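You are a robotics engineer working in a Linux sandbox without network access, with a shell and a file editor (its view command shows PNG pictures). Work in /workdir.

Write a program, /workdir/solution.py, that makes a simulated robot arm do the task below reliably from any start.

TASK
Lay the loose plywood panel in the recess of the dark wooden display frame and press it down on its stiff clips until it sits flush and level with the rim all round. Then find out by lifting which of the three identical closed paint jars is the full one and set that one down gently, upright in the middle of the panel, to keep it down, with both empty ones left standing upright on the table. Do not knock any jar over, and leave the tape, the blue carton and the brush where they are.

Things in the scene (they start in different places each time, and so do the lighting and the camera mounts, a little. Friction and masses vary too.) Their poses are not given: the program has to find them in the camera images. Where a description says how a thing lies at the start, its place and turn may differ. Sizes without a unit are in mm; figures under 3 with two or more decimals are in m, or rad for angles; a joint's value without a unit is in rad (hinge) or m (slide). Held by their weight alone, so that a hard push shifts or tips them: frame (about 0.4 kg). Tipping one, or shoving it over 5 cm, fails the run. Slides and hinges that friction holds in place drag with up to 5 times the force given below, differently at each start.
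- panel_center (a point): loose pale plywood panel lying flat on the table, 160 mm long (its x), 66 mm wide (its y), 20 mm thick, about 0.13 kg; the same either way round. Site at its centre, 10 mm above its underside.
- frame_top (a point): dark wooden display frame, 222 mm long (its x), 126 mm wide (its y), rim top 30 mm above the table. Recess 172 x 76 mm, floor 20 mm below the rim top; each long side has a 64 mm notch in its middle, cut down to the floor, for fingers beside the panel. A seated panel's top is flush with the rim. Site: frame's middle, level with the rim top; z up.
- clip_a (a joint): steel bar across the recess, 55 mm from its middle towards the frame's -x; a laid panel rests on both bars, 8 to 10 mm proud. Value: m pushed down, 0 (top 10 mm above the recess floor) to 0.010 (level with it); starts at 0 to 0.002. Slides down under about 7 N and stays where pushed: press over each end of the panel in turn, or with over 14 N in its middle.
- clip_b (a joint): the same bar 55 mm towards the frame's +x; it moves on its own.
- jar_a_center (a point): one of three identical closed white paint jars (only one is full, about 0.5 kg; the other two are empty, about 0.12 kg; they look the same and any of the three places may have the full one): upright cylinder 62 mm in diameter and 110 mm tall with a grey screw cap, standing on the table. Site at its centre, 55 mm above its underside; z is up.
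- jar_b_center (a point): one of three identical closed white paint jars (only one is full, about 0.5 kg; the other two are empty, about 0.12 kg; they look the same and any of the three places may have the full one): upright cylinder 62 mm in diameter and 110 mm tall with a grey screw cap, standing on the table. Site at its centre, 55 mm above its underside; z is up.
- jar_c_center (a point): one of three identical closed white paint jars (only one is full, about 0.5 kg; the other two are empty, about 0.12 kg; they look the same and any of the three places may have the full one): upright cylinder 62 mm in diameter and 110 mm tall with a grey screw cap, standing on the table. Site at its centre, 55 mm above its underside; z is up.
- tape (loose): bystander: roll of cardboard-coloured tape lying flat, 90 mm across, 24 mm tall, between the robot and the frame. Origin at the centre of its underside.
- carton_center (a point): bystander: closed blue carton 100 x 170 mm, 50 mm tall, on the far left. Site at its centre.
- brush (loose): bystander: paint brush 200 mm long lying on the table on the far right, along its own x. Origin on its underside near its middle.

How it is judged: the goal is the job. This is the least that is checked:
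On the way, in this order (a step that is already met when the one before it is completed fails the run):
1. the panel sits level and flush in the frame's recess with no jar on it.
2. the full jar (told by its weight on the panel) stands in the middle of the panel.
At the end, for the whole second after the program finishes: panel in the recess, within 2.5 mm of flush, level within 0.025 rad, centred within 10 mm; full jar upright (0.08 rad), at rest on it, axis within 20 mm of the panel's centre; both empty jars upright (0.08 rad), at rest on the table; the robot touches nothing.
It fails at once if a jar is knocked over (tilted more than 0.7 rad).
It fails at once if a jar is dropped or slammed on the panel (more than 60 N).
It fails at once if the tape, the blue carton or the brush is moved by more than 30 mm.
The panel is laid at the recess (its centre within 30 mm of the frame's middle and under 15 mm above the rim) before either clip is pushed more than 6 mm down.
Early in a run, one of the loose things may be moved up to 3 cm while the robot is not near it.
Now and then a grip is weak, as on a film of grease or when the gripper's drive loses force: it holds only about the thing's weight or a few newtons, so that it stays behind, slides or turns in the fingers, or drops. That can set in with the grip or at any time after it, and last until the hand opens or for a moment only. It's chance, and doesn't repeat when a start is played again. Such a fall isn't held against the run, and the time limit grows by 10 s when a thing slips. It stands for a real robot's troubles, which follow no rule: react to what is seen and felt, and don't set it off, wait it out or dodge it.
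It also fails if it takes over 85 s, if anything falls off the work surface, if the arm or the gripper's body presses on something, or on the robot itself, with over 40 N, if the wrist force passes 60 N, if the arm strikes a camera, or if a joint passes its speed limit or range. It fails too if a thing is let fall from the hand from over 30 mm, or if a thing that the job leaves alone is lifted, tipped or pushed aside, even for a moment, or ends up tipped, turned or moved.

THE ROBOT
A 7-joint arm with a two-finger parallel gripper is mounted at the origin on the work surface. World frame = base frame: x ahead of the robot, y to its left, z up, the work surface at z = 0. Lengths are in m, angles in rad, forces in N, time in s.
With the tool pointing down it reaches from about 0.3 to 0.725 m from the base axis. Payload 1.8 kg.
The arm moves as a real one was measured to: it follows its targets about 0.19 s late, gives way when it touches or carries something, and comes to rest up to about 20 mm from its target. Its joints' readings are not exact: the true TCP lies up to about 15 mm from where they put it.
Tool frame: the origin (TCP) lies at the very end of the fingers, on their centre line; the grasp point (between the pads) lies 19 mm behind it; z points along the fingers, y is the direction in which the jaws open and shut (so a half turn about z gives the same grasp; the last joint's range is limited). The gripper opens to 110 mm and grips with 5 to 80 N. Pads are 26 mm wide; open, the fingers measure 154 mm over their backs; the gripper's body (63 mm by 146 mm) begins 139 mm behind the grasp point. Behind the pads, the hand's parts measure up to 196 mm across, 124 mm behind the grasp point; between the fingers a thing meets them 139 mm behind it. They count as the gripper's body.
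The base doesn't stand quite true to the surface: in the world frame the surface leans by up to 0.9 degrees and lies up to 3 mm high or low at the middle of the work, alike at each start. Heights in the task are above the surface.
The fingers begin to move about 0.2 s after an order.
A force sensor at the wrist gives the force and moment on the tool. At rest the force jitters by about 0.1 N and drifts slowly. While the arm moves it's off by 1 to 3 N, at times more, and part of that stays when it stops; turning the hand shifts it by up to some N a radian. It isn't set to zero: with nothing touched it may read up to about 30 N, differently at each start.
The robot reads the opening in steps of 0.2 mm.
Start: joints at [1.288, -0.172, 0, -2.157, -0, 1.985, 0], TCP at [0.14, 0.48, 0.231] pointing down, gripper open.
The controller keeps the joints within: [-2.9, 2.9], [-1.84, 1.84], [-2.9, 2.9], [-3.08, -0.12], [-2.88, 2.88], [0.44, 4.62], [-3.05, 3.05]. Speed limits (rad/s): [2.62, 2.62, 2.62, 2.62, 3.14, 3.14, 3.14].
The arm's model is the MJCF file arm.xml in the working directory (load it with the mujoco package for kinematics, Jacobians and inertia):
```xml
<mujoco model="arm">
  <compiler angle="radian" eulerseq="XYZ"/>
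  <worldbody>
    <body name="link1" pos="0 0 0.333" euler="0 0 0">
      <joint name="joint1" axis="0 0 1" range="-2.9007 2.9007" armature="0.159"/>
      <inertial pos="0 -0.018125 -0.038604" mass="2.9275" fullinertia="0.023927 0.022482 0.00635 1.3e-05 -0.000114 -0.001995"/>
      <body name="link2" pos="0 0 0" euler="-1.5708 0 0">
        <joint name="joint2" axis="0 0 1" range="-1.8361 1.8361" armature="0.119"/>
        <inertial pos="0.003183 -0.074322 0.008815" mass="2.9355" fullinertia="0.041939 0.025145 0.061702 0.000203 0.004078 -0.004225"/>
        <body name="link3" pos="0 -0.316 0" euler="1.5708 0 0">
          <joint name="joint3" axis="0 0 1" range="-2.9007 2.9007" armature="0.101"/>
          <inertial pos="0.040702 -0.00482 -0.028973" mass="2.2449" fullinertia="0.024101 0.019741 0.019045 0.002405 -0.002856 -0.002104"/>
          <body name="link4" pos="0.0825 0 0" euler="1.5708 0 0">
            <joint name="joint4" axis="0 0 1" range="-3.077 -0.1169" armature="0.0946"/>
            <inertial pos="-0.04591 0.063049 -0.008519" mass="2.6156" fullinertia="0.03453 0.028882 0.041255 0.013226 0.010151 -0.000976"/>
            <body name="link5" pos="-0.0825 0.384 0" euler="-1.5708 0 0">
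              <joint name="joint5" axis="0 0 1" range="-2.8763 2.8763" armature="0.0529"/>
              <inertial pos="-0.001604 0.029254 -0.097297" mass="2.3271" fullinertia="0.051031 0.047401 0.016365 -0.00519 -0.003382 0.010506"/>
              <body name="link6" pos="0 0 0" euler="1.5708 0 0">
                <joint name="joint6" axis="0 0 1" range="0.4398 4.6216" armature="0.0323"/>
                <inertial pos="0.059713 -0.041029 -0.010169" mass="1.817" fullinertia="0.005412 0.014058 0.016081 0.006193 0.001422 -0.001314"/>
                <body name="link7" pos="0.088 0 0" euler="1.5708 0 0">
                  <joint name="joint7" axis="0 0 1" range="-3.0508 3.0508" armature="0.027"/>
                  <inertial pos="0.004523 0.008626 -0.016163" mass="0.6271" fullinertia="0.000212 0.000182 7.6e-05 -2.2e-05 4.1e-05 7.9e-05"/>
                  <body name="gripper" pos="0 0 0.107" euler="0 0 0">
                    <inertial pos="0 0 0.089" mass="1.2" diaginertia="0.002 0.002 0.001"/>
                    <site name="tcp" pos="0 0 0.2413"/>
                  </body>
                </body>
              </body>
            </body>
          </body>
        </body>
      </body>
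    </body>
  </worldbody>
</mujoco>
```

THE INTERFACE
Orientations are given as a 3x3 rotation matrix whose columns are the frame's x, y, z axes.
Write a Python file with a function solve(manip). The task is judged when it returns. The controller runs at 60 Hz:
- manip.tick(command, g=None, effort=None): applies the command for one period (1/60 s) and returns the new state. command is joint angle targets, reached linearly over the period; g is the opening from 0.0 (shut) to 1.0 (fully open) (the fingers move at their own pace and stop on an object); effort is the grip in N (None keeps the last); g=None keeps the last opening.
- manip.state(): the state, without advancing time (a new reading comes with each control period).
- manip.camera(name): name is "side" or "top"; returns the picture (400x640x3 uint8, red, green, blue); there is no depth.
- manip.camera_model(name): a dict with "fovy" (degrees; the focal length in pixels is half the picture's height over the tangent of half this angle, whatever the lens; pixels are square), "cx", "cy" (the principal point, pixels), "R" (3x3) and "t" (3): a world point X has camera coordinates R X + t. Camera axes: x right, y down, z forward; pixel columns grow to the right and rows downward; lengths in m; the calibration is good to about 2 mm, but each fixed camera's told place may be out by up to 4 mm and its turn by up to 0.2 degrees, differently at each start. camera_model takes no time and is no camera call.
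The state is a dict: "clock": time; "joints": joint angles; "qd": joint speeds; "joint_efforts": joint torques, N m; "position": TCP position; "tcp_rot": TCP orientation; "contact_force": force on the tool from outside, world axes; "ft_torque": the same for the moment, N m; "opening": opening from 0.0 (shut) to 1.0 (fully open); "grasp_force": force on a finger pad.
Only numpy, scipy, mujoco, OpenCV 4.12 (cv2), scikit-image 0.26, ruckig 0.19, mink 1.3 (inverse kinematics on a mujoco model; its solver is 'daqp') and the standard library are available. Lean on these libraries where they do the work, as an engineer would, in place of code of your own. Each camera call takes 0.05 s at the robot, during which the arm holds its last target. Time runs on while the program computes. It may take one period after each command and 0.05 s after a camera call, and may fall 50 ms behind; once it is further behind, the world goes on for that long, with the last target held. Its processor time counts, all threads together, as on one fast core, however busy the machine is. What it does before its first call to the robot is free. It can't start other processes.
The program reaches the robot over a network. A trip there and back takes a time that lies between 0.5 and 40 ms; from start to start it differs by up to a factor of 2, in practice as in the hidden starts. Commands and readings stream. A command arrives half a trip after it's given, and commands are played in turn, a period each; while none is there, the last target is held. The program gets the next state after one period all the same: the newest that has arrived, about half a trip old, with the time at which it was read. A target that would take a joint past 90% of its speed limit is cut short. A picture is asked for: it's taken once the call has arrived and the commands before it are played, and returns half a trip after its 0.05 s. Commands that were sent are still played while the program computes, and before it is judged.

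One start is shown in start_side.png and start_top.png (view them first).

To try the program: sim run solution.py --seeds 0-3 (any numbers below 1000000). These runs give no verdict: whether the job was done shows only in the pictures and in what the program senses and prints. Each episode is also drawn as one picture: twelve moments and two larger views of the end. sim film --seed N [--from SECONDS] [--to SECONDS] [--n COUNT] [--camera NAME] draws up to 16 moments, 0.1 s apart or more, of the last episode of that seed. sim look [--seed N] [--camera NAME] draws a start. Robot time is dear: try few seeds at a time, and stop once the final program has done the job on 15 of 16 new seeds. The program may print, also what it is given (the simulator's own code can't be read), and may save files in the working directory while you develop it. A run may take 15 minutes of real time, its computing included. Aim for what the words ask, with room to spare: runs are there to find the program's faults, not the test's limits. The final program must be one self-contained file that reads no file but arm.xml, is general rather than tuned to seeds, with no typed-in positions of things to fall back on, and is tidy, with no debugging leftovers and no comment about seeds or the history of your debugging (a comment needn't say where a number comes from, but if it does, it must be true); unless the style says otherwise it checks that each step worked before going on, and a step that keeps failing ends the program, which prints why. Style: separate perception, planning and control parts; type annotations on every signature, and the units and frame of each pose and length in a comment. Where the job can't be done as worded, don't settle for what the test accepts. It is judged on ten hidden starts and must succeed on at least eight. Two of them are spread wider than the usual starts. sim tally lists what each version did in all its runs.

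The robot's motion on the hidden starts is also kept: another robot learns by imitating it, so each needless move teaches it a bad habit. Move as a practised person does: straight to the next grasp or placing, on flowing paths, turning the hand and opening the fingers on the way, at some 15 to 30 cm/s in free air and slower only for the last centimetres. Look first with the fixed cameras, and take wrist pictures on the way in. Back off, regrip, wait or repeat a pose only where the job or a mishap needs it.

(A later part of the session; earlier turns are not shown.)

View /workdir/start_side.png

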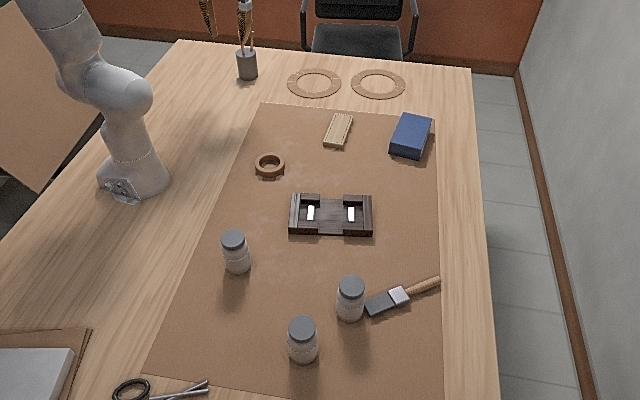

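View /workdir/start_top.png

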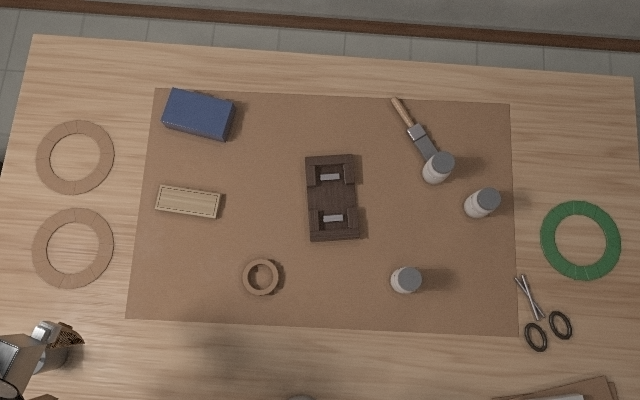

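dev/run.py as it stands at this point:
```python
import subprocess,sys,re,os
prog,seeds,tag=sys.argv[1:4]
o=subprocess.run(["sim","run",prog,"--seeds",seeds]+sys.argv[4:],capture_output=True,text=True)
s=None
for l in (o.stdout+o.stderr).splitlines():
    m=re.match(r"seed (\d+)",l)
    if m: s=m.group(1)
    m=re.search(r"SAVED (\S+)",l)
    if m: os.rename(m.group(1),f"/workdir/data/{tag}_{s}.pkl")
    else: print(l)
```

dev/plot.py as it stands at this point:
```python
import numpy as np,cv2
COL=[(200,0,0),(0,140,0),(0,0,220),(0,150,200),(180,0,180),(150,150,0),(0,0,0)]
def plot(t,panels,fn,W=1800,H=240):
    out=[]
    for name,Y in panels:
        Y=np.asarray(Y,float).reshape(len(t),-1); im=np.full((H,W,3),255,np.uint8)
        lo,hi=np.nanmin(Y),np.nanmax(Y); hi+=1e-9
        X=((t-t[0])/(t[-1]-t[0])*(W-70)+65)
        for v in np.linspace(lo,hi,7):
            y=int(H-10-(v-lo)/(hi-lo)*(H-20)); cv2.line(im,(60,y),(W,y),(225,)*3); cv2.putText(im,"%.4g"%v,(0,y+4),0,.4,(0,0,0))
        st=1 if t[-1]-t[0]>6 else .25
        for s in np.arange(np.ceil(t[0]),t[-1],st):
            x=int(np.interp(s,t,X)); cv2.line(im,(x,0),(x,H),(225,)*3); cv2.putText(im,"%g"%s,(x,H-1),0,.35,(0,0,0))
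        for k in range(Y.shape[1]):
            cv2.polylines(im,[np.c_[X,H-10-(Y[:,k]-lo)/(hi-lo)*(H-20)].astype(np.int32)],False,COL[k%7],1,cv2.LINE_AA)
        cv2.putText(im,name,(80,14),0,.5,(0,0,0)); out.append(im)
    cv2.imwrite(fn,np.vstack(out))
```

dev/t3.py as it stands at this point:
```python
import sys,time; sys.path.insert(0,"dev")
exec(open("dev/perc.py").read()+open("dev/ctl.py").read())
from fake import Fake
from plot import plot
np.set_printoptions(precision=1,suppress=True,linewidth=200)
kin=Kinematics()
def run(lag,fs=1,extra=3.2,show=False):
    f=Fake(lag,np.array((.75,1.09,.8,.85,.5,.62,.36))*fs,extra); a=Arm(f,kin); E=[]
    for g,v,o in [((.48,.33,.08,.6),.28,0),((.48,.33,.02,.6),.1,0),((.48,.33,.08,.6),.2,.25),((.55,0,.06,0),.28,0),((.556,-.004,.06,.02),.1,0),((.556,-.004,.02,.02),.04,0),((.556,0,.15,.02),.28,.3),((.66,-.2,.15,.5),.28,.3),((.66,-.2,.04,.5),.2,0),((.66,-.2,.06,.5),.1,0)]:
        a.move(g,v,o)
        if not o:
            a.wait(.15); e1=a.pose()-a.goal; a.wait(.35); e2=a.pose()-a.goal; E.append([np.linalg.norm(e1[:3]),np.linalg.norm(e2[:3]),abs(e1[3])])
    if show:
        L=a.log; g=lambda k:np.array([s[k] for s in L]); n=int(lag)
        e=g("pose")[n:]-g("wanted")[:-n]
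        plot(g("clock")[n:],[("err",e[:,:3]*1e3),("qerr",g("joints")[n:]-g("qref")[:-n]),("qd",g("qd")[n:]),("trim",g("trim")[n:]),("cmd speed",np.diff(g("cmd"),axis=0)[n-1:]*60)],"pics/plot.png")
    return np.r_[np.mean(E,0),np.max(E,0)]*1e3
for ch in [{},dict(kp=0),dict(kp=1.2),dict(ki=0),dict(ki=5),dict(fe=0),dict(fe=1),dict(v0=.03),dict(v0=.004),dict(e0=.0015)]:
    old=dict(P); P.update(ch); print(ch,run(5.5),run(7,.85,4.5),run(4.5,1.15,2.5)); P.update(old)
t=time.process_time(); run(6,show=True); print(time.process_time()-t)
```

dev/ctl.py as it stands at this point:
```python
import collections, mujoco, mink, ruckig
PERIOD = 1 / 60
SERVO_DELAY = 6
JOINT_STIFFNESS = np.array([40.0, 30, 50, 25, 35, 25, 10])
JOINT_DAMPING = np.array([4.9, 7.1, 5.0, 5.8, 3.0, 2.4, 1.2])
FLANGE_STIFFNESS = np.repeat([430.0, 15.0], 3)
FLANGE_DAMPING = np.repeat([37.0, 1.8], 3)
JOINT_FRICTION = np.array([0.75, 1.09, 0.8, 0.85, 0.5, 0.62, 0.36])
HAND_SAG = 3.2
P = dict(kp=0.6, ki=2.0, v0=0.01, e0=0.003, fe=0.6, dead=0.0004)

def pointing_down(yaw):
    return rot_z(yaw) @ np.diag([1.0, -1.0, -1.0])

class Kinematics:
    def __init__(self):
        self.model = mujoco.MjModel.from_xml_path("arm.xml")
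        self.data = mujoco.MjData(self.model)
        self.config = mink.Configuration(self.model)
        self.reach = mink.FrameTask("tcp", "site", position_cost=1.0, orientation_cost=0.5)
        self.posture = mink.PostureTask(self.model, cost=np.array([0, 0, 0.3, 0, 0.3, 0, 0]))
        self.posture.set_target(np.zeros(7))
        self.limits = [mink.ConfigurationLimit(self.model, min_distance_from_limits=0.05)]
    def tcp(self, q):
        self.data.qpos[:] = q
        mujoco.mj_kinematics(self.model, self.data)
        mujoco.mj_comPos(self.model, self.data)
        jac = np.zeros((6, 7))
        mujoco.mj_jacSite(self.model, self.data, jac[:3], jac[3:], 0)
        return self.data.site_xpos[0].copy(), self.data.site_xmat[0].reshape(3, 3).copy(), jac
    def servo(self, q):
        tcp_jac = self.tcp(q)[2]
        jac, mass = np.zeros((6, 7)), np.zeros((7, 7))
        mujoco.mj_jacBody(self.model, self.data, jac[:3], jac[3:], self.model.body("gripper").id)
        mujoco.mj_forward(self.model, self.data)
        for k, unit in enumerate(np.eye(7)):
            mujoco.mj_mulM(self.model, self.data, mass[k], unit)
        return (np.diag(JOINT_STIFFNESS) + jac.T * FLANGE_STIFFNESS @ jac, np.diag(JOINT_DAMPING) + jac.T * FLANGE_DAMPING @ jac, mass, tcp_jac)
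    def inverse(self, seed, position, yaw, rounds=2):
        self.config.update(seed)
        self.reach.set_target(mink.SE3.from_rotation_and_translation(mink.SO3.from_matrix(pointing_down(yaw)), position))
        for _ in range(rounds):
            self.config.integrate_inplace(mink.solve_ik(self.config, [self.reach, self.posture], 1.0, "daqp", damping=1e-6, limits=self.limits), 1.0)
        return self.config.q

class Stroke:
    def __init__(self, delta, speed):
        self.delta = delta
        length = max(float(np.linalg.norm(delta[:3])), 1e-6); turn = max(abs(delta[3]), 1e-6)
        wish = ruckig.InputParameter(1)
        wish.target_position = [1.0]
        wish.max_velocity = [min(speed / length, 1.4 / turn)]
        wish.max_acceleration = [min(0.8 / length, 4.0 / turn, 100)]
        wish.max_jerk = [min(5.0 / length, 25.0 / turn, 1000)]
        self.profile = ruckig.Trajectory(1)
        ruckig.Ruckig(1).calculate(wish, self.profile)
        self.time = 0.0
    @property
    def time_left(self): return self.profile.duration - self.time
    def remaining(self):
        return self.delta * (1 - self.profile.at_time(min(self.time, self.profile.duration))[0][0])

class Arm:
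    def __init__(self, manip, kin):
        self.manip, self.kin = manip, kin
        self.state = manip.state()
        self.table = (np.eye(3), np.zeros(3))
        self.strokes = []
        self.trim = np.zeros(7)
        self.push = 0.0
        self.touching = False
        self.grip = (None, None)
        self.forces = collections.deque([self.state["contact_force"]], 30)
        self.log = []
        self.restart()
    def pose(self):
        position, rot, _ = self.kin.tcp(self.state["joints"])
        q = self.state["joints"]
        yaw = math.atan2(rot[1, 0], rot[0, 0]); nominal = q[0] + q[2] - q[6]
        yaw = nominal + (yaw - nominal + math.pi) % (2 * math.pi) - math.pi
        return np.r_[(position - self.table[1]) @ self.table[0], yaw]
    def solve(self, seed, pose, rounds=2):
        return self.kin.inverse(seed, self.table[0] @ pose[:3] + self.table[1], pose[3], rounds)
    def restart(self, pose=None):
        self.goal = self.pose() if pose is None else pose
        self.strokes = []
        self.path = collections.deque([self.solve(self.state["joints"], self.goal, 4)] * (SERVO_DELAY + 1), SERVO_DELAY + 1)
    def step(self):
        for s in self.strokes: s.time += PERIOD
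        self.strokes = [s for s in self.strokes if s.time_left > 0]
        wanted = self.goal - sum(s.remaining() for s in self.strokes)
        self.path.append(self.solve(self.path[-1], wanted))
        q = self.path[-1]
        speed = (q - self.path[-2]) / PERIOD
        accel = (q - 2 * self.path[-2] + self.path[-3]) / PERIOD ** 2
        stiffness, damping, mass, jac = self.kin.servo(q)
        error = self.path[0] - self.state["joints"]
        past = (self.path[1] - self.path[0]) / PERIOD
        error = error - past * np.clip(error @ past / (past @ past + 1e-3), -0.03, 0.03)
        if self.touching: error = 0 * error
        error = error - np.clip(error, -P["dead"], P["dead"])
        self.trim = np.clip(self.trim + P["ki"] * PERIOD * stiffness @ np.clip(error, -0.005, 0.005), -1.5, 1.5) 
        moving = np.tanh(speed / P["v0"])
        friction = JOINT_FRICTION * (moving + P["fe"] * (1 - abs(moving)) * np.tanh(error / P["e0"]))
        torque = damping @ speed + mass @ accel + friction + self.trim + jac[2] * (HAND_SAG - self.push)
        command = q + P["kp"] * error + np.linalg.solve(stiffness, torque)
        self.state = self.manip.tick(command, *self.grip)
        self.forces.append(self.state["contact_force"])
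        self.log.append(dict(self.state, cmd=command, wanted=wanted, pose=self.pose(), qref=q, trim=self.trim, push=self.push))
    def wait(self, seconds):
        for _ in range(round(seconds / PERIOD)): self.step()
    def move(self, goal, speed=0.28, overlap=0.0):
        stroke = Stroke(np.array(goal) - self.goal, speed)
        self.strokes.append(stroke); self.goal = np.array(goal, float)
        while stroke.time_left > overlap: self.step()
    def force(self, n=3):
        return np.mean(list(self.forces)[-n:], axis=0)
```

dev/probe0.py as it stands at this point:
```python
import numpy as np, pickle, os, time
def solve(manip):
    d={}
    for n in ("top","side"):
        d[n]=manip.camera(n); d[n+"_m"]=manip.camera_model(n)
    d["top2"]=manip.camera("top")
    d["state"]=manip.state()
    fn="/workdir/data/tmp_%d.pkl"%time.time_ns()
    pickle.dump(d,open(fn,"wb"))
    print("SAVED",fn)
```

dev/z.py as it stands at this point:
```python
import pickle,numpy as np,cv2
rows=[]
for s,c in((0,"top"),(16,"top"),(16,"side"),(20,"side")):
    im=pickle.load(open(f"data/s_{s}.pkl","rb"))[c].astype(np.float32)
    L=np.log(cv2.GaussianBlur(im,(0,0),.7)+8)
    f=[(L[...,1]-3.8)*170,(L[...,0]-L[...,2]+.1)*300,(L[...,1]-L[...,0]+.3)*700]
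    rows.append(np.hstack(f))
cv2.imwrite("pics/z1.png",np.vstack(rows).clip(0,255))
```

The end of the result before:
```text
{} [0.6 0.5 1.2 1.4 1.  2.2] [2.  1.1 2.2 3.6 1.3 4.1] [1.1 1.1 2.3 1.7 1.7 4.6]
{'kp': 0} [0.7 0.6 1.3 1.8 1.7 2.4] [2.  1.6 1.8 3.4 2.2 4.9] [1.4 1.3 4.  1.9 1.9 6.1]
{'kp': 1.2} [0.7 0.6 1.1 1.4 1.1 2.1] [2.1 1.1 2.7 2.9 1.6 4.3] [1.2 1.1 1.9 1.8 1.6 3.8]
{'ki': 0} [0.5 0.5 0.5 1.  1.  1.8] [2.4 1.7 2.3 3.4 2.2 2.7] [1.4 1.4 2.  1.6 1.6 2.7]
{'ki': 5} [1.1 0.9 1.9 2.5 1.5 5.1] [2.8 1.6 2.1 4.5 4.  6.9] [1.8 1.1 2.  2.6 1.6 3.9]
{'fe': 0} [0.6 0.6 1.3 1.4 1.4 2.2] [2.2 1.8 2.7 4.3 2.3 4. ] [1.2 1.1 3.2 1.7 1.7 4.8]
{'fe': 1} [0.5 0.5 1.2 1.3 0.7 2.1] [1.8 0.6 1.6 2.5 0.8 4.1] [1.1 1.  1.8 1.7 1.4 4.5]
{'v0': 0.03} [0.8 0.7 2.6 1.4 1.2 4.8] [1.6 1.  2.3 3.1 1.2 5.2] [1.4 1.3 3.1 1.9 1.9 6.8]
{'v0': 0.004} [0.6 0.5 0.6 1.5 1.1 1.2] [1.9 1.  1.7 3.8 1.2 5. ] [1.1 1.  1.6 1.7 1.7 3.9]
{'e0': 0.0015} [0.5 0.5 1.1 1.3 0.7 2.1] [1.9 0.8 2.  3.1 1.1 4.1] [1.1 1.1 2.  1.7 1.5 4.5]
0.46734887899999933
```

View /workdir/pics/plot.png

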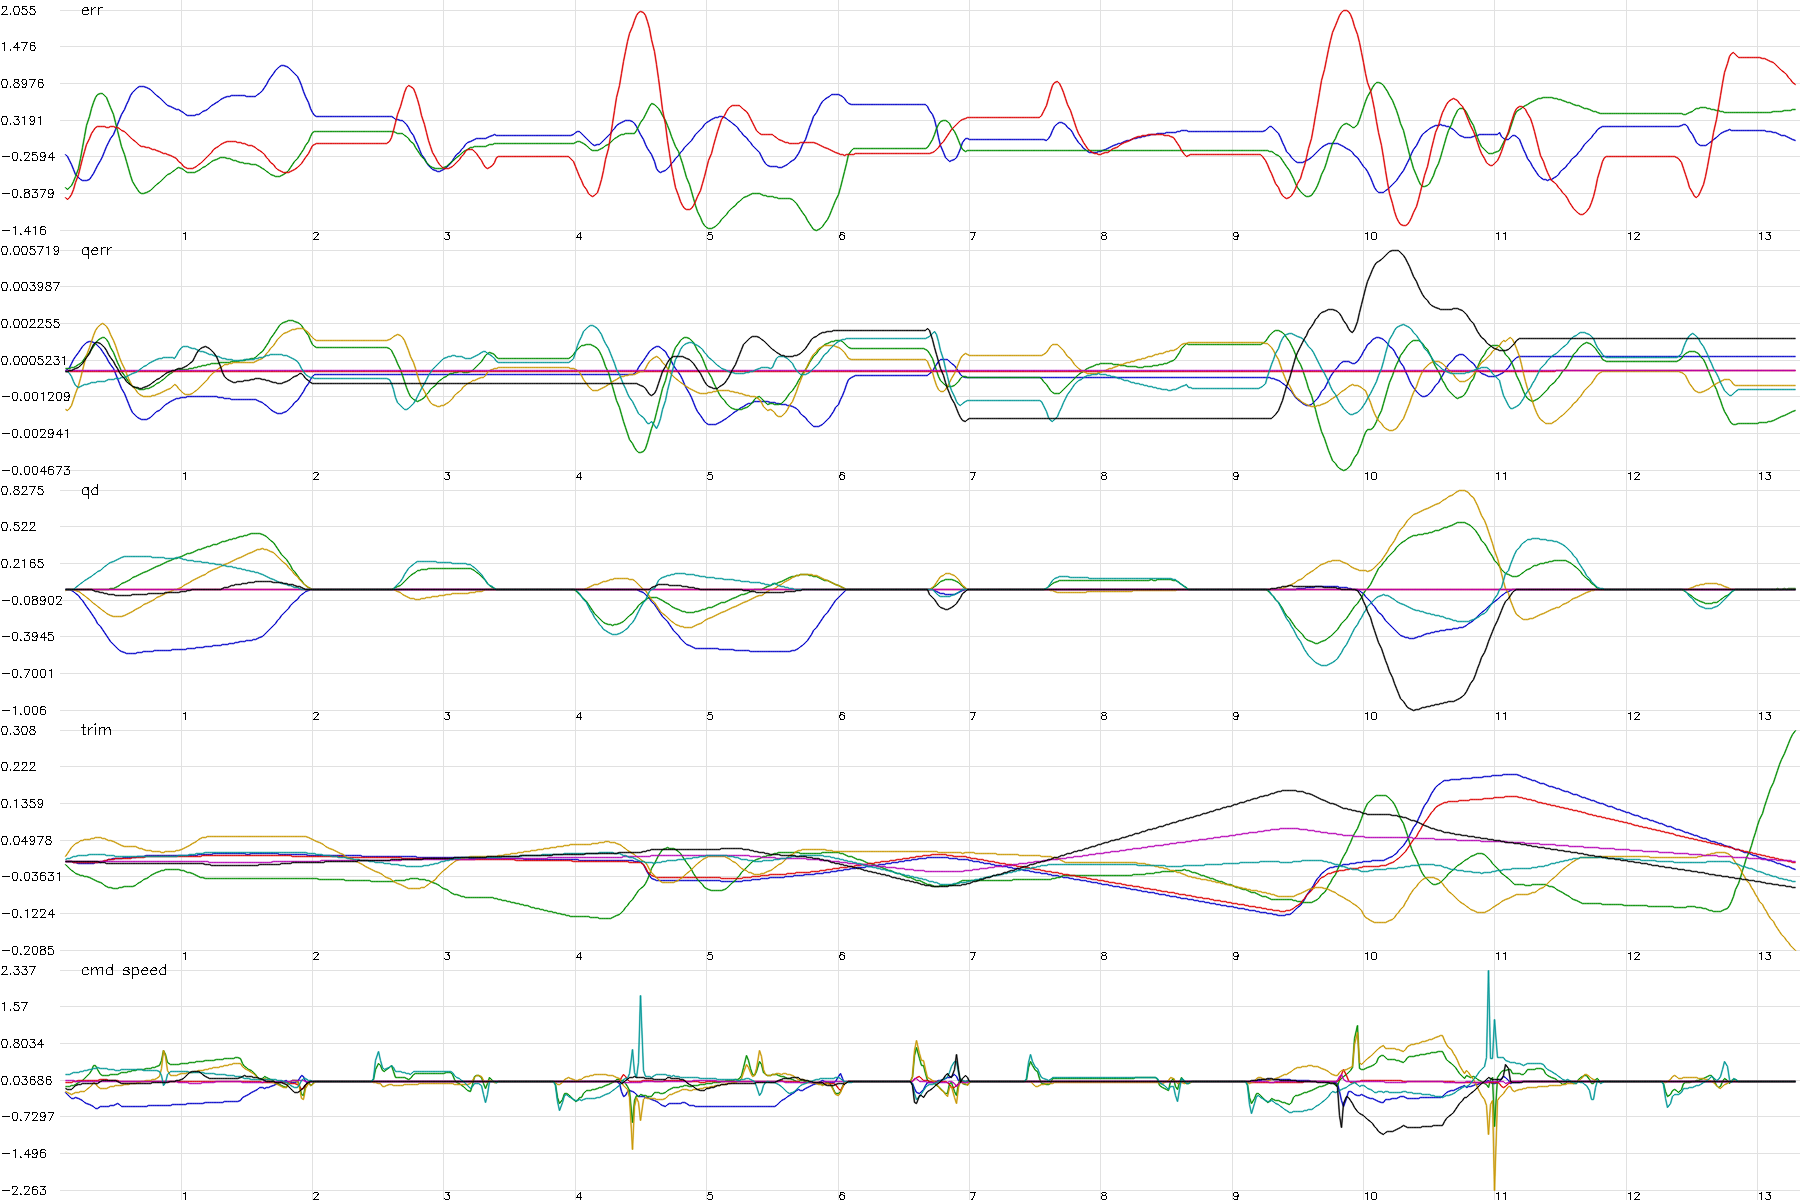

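```bash
cd /workdir; python - <<'E'
s=open("dev/ctl.py").read()
s=s.replace("kp=0.6, ki=2.0, v0=0.01, e0=0.003, fe=0.6","kp=0.6, ki=1.5, v0=0.01, e0=0.003, fe=0.85")
s=s.replace("        torque = damping @ speed + mass @ accel + friction +","        self.friction += 0.4 * (friction - self.friction)\n        torque = damping @ speed + mass @ accel + self.friction +").replace("        self.push = 0.0\n","        self.push = 0.0\n        self.friction = np.zeros(7)\n")
open("dev/ctl.py","w").write(s)
E
cat > dev/task2.py <<'E'
import pickle,time
KIN=Kinematics()
def solve(manip):
    P_=[Picture(Camera.from_model(manip.camera_model(c)),manip.camera(c)) for c in("top","side")]
    f=refine(P_[:1],frame_outline,detect_frame(P_[0])[1],3); p=refine(P_[:1],panel_outline,detect_panel(P_[0])[1],3)
    J=[refine(P_[:1],jar_outline,np.r_[xy,0],6)[0] for _,xy in detect_jars(P_)[:3]]
    x,sup,cams=adjust(P_,[frame_outline,panel_outline]+[jar_outline]*3,[f[0],p[0]]+J)
    f,p,*J=x[15:].reshape(-1,3)
    a=Arm(manip,KIN); a.table=table_pose(x[:3]); a.restart(); shots=[]
    def shot(name):
        a.wait(.25); shots.append(dict(name=name,top=manip.camera("top"),side=manip.camera("side"),state=manip.state(),pose=a.pose()))
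    def touch(z):
        zero=a.force(8); a.move(np.r_[a.goal[:2],z,a.goal[3]],.035,99)
        while a.strokes and a.force(2)[2]-zero[2]<4: a.step()
        a.restart(np.r_[a.goal[:2],a.pose()[2],a.goal[3]]); print("touch",a.goal.round(4))
    shot("start")
    yaw=(p[2]-f[2]+np.pi/2)%np.pi-np.pi/2+f[2]
    a.move([p[0],p[1],.10,yaw],overlap=.3); a.move([p[0],p[1],.045,yaw]); shot("over panel")
    touch(-.02); a.move(a.goal+[0,0,.003,0]); shot("at panel")
    a.grip=(0,40); a.wait(.6); shot("gripped"); print(a.state["opening"]*110,a.state["grasp_force"])
    z=a.goal[2]; a.move(a.goal+[0,0,.07,0],overlap=.25); a.move([f[0],f[1],z+.07,f[2]],overlap=.25); a.move([f[0],f[1],z+.045,f[2]]); shot("hover")
    touch(z); shot("laid"); a.grip=(.9,None); a.wait(.5); a.move(a.goal+[0,0,.06,0]); a.grip=(0,None); a.wait(.4); shot("released")
    a.move([f[0]-.05*np.cos(f[2]),f[1]-.05*np.sin(f[2]),z+.05,f[2]]); a.wait(.2); touch(z); a.touching=True
    for k in range(100): a.push=min(42,k*.5); a.step()
    shot("pressed"); print(a.pose())
    for k in range(15): a.push=42*(1-(k+1)/15); a.step()
    a.touching=False; a.grip=(1,None); a.move(a.goal+[0,0,.13,0])
    for j,y in zip(J,(0,1.5,.7)):
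        a.move([j[0],j[1],.15,y]); shot("jar")
    fn="/workdir/data/tmp_%d.pkl"%time.time_ns()
    pickle.dump(dict(log=a.log,shots=shots,x=x,cams=[vars(c) for c in cams]),open(fn,"wb")); print("SAVED",fn); print(x[:3],f,p)
E
cat dev/perc.py dev/ctl.py dev/task2.py > dev/probe2.py; python dev/run.py dev/probe2.py 0-3 p2
```

```text
seed 0: ran (26.03 s, 0.23 s of it while the program computed)
  peaks (forces smoothed over 0.04 s; joint_speed as a share of its limit): {'wrist_N': 34.49, 'joint_speed': 0.42}
  printed:
    touch [ 0.4766  0.423   0.0082 -1.1215]
    63.53719457013573 39.82752151787281
    touch [ 0.667  -0.0426  0.044  -0.3407]
    touch [ 0.6199 -0.0259  0.0523 -0.3407]
    [ 0.6182197  -0.02354311  0.04707408 -0.34015592]
    [ 0.00309398 -0.01061198 -0.00128616] [ 0.66701432 -0.04264316 -0.34066442] [ 0.47660739  0.42296175 -1.12149208]
seed 1: ran (24.05 s, 0.19 s of it while the program computed)
  peaks (forces smoothed over 0.04 s; joint_speed as a share of its limit): {'wrist_N': 33.35, 'joint_speed': 0.63}
  printed:
    touch [ 0.4631  0.3911  0.0068 -0.0511]
    63.53719457013573 39.99339732871249
    touch [0.5028 0.0661 0.0385 0.3153]
    touch [0.4553 0.0506 0.0526 0.3153]
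    [0.4546861  0.04707803 0.04664324 0.30339767]
    [ 0.00260405 -0.01048119 -0.00168284] [0.50280111 0.06610759 0.31531945] [ 0.46308036  0.39107049 -0.05112267]
seed 2: ran (24.2 s, 0.23 s of it while the program computed)
  peaks (forces smoothed over 0.04 s; joint_speed as a share of its limit): {'wrist_N': 37.03, 'joint_speed': 0.53}
  printed:
    touch [0.5092 0.2474 0.0061 0.2672]
    63.53719457013573 39.97482128441334
    touch [ 0.5987  0.0873  0.0398 -0.2841]
    touch [ 0.5507  0.1013  0.0506 -0.2841]
    [ 0.54729619  0.09810755  0.04484791 -0.2895812 ]
    [ 0.00245725 -0.01382212 -0.00061888] [ 0.59870372  0.08732133 -0.28411978] [0.50918724 0.24738236 0.26724685]
seed 3: ran (24.67 s, 0.21 s of it while the program computed)
  peaks (forces smoothed over 0.04 s; joint_speed as a share of its limit): {'wrist_N': 29.14, 'joint_speed': 0.37}
  printed:
    touch [0.5663 0.2726 0.0105 1.3312]
    62.57158371040724 39.99382350593805
    touch [0.5079 0.0306 0.0401 0.057 ]
    touch [0.458  0.0278 0.0447 0.057 ]
    [0.4552381  0.02771648 0.03349226 0.05752624]
    [-0.00443927 -0.00863081 -0.00100219] [0.50788267 0.03061791 0.0569943 ] [0.5663123  0.27258285 1.33119115]
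seed 0 drawn, picture: /workdir/pics/film_32_0.png
seed 1 drawn, picture: /workdir/pics/film_32_1.png
seed 2 drawn, picture: /workdir/pics/film_32_2.png
seed 3 drawn, picture: /workdir/pics/film_32_3.png
4 run
```

```bash
cd /workdir; cat > dev/v2.py <<'E'
import sys,pickle; sys.path.insert(0,"dev")
exec(open("dev/perc.py").read()+open("dev/ctl.py").read())
from plot import plot
kin=Kinematics(); rows=[]
for s in range(4):
    d=pickle.load(open(f"data/p2_{s}.pkl","rb")); cams=[Camera(**c) for c in d["cams"]]; R0,t0=table_pose(d["x"][:3]); row=[]
    for sh in [d["shots"][i] for i in (2,4,5,7,9)]:
        p,R,_=kin.tcp(sh["state"]["joints"]); p=(p-t0)@R0; R=R0.T@R; w=sh["state"]["opening"]*.055
        c=cams[1].project(p).astype(int); o=c-[38,48]; k=5
        im=cv2.resize(cv2.getRectSubPix(sh["side"],(77,77),(float(o[0]+38),float(o[1]+38))),None,fx=k,fy=k,interpolation=cv2.INTER_CUBIC)
        for sg in(-1,1):
            for u in cams[1].project(p+np.array([[.013,sg*w,0],[-.013,sg*w,0]])@R.T): cv2.circle(im,((u-o+.5)*k-.5).round().astype(int),2,(255,0,0),-1)
        row.append(im)
    rows.append(np.hstack(row))
cv2.imwrite("pics/z1.png",np.vstack(rows)[...,::-1])
L=d["log"]; g=lambda k:np.array([s[k] for s in L]); n=6; e=g("pose")[n:]-g("wanted")[:-n]
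plot(g("clock")[n:],[("err",(e[:,:3]*1e3).clip(-8,8)),("z",g("pose")[n:,2].clip(0,.07)),("F",np.c_[g("contact_force")-g("contact_force")[0],g("push")][n:]),("T",g("ft_torque")[n:]),("trim",g("trim")[n:]),("open",np.c_[g("opening")*110,g("grasp_force")][n:])],"pics/plot.png")
E
python dev/v2.py
```

View /workdir/pics/z1.png

View /workdir/pics/plot.png

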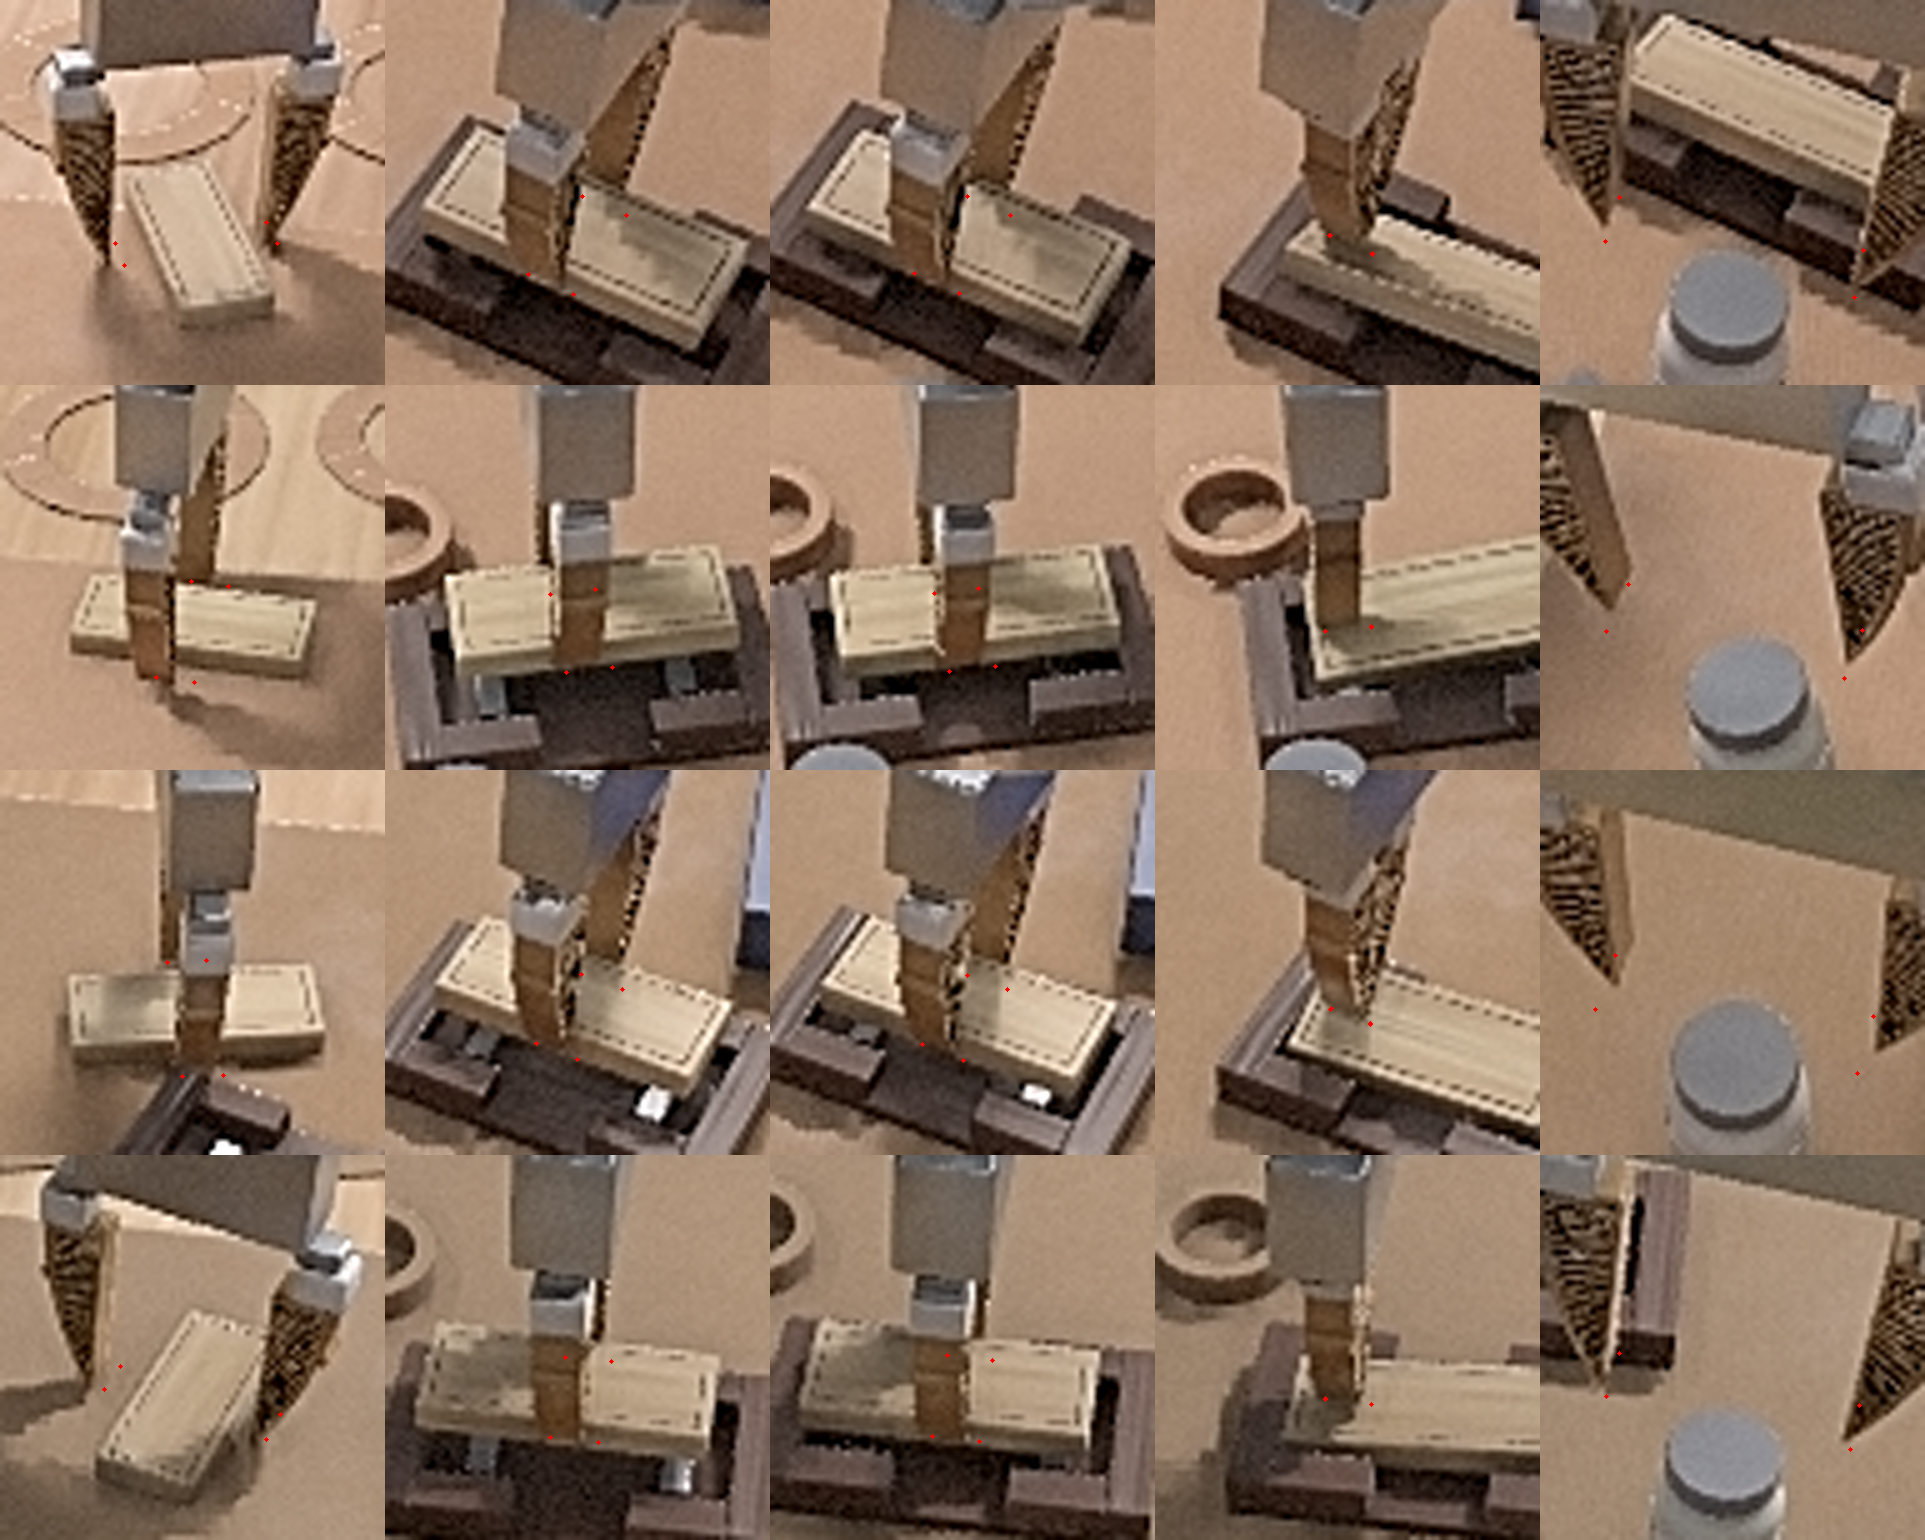

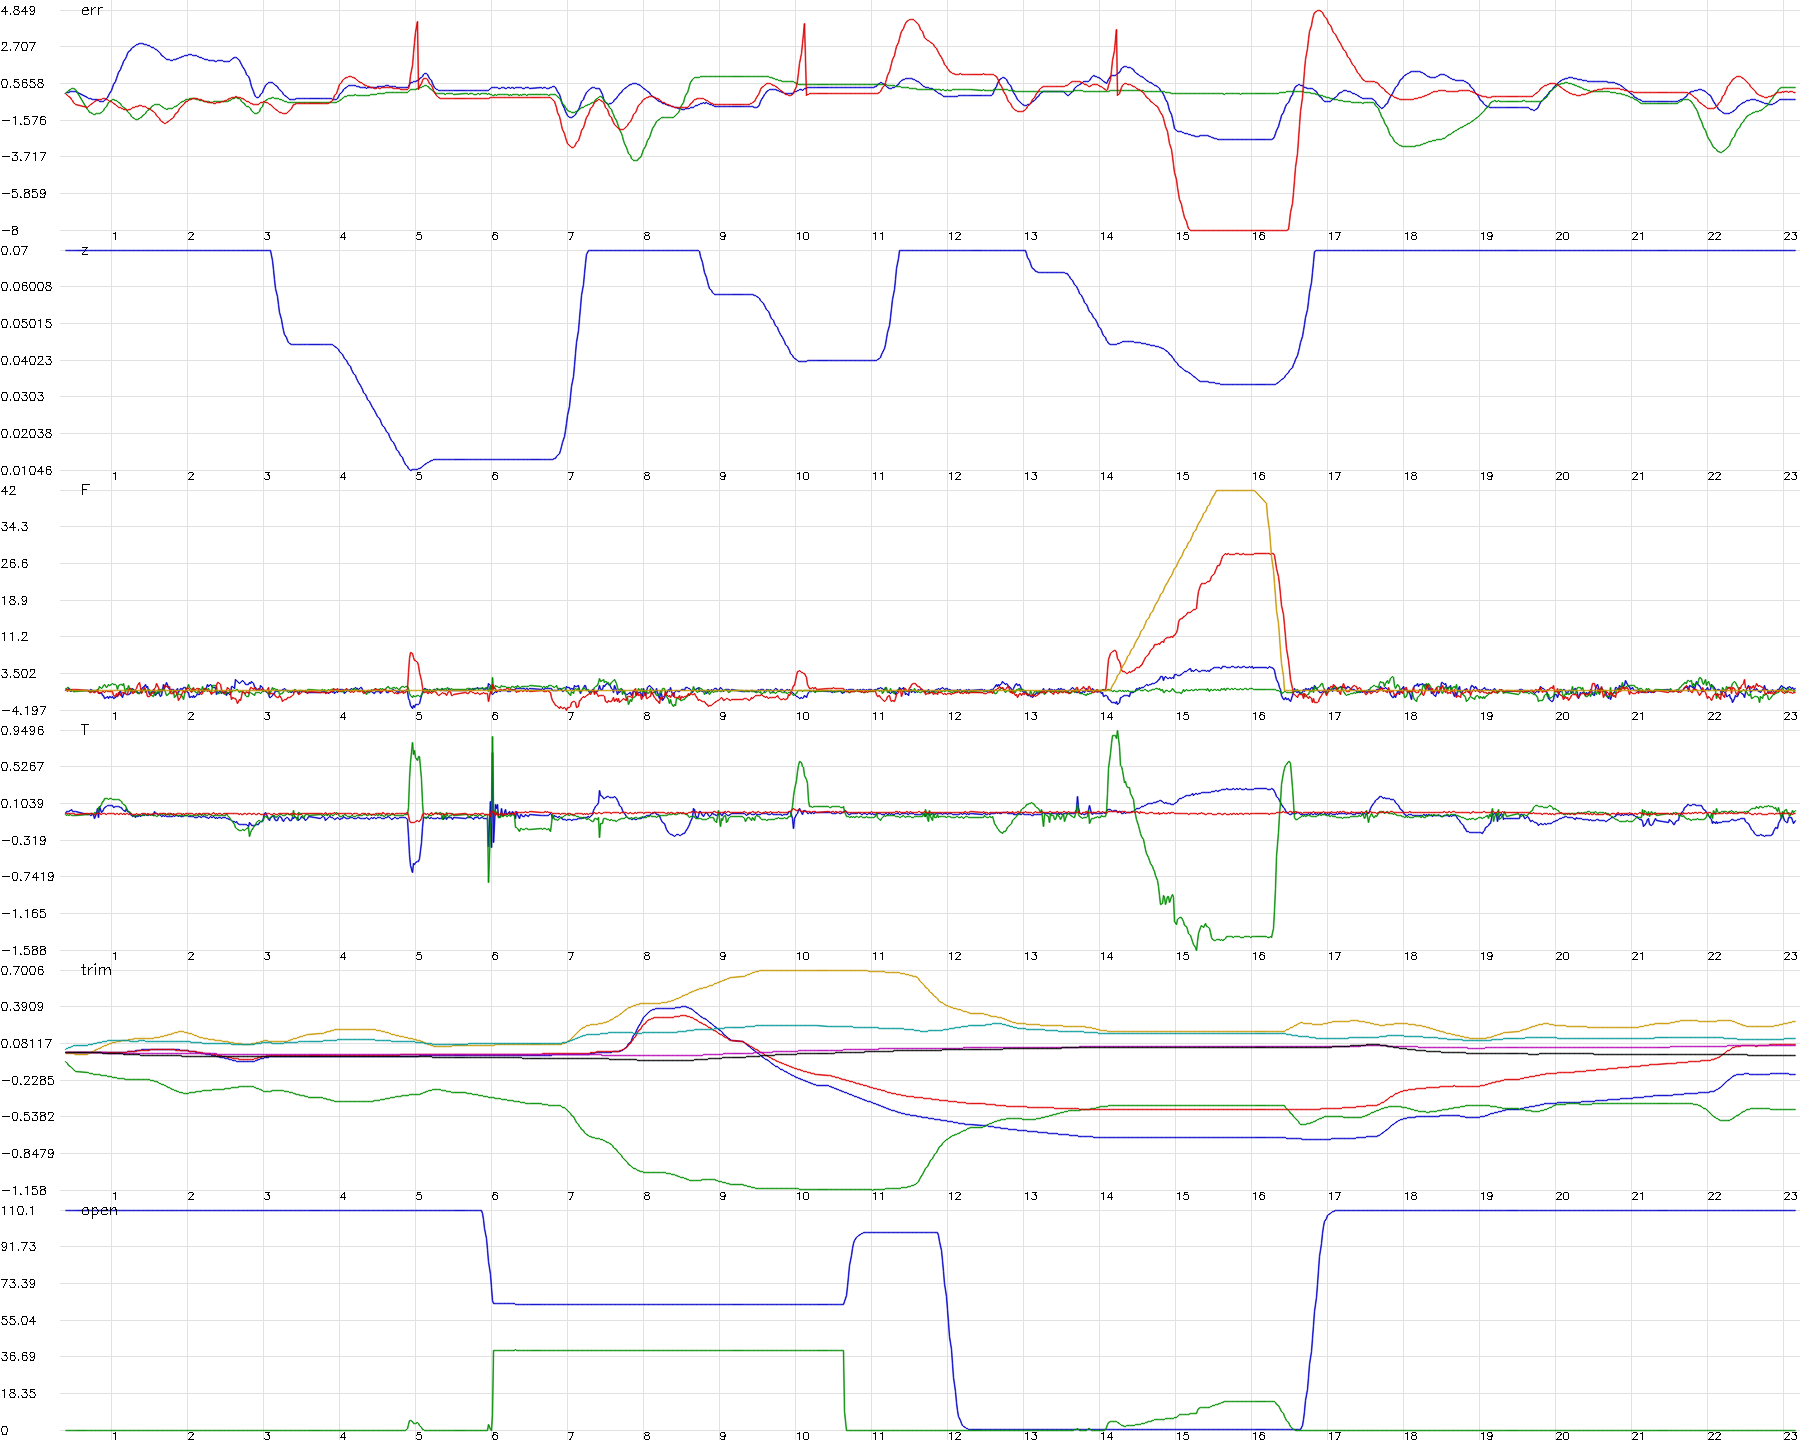

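```bash
cd /workdir; cat > dev/v3.py <<'E'
import sys,pickle; sys.path.insert(0,"dev")
exec(open("dev/perc.py").read()+open("dev/ctl.py").read())
kin=Kinematics(); out=[]
# rectify onto hand planes, 0.25 mm per pixel
for s,i,plane in((1,9,"side"),(2,9,"side"),(1,2,"back"),(2,8,"back")):
    d=pickle.load(open(f"data/p2_{s}.pkl","rb")); cam=Camera(**d["cams"][1]); R0,t0=table_pose(d["x"][:3]); sh=d["shots"][i]
    p,R,_=kin.tcp(sh["state"]["joints"]); p=(p-t0)@R0+[-.007,0,-.007]; R=R0.T@R; e=(cam.eye-p)@R
    k=.00025
    if plane=="side":
        a,h=np.meshgrid(np.arange(-.11,.11,k),np.arange(.2,-.03,-k)); P3=np.stack([0*a+.013*np.sign(e[0]),a,-h],-1)
    else:
        a,h=np.meshgrid(np.arange(-.11,.11,k),np.arange(.2,-.03,-k)); P3=np.stack([a,np.sign(e[1])*(.055+np.clip(h*.33,0,.028)),-h],-1)
    im=cv2.remap(sh["side"],cam.project(P3@R.T+p).astype(np.float32),None,cv2.INTER_CUBIC)
    for v in range(0,920,80): cv2.line(im,(0,v),(880,v),(0,255,255) if v!=800 else (255,0,0),1)
    for u in range(40,880,80): cv2.line(im,(u,0),(u,920),(0,255,255) if u!=440 else (255,0,0),1)
    out.append(im)
cv2.imwrite("pics/z1.png",np.vstack([np.hstack(out[:2]),np.hstack(out[2:])])[...,::-1])
E
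python dev/v3.py
```

View /workdir/pics/z1.png

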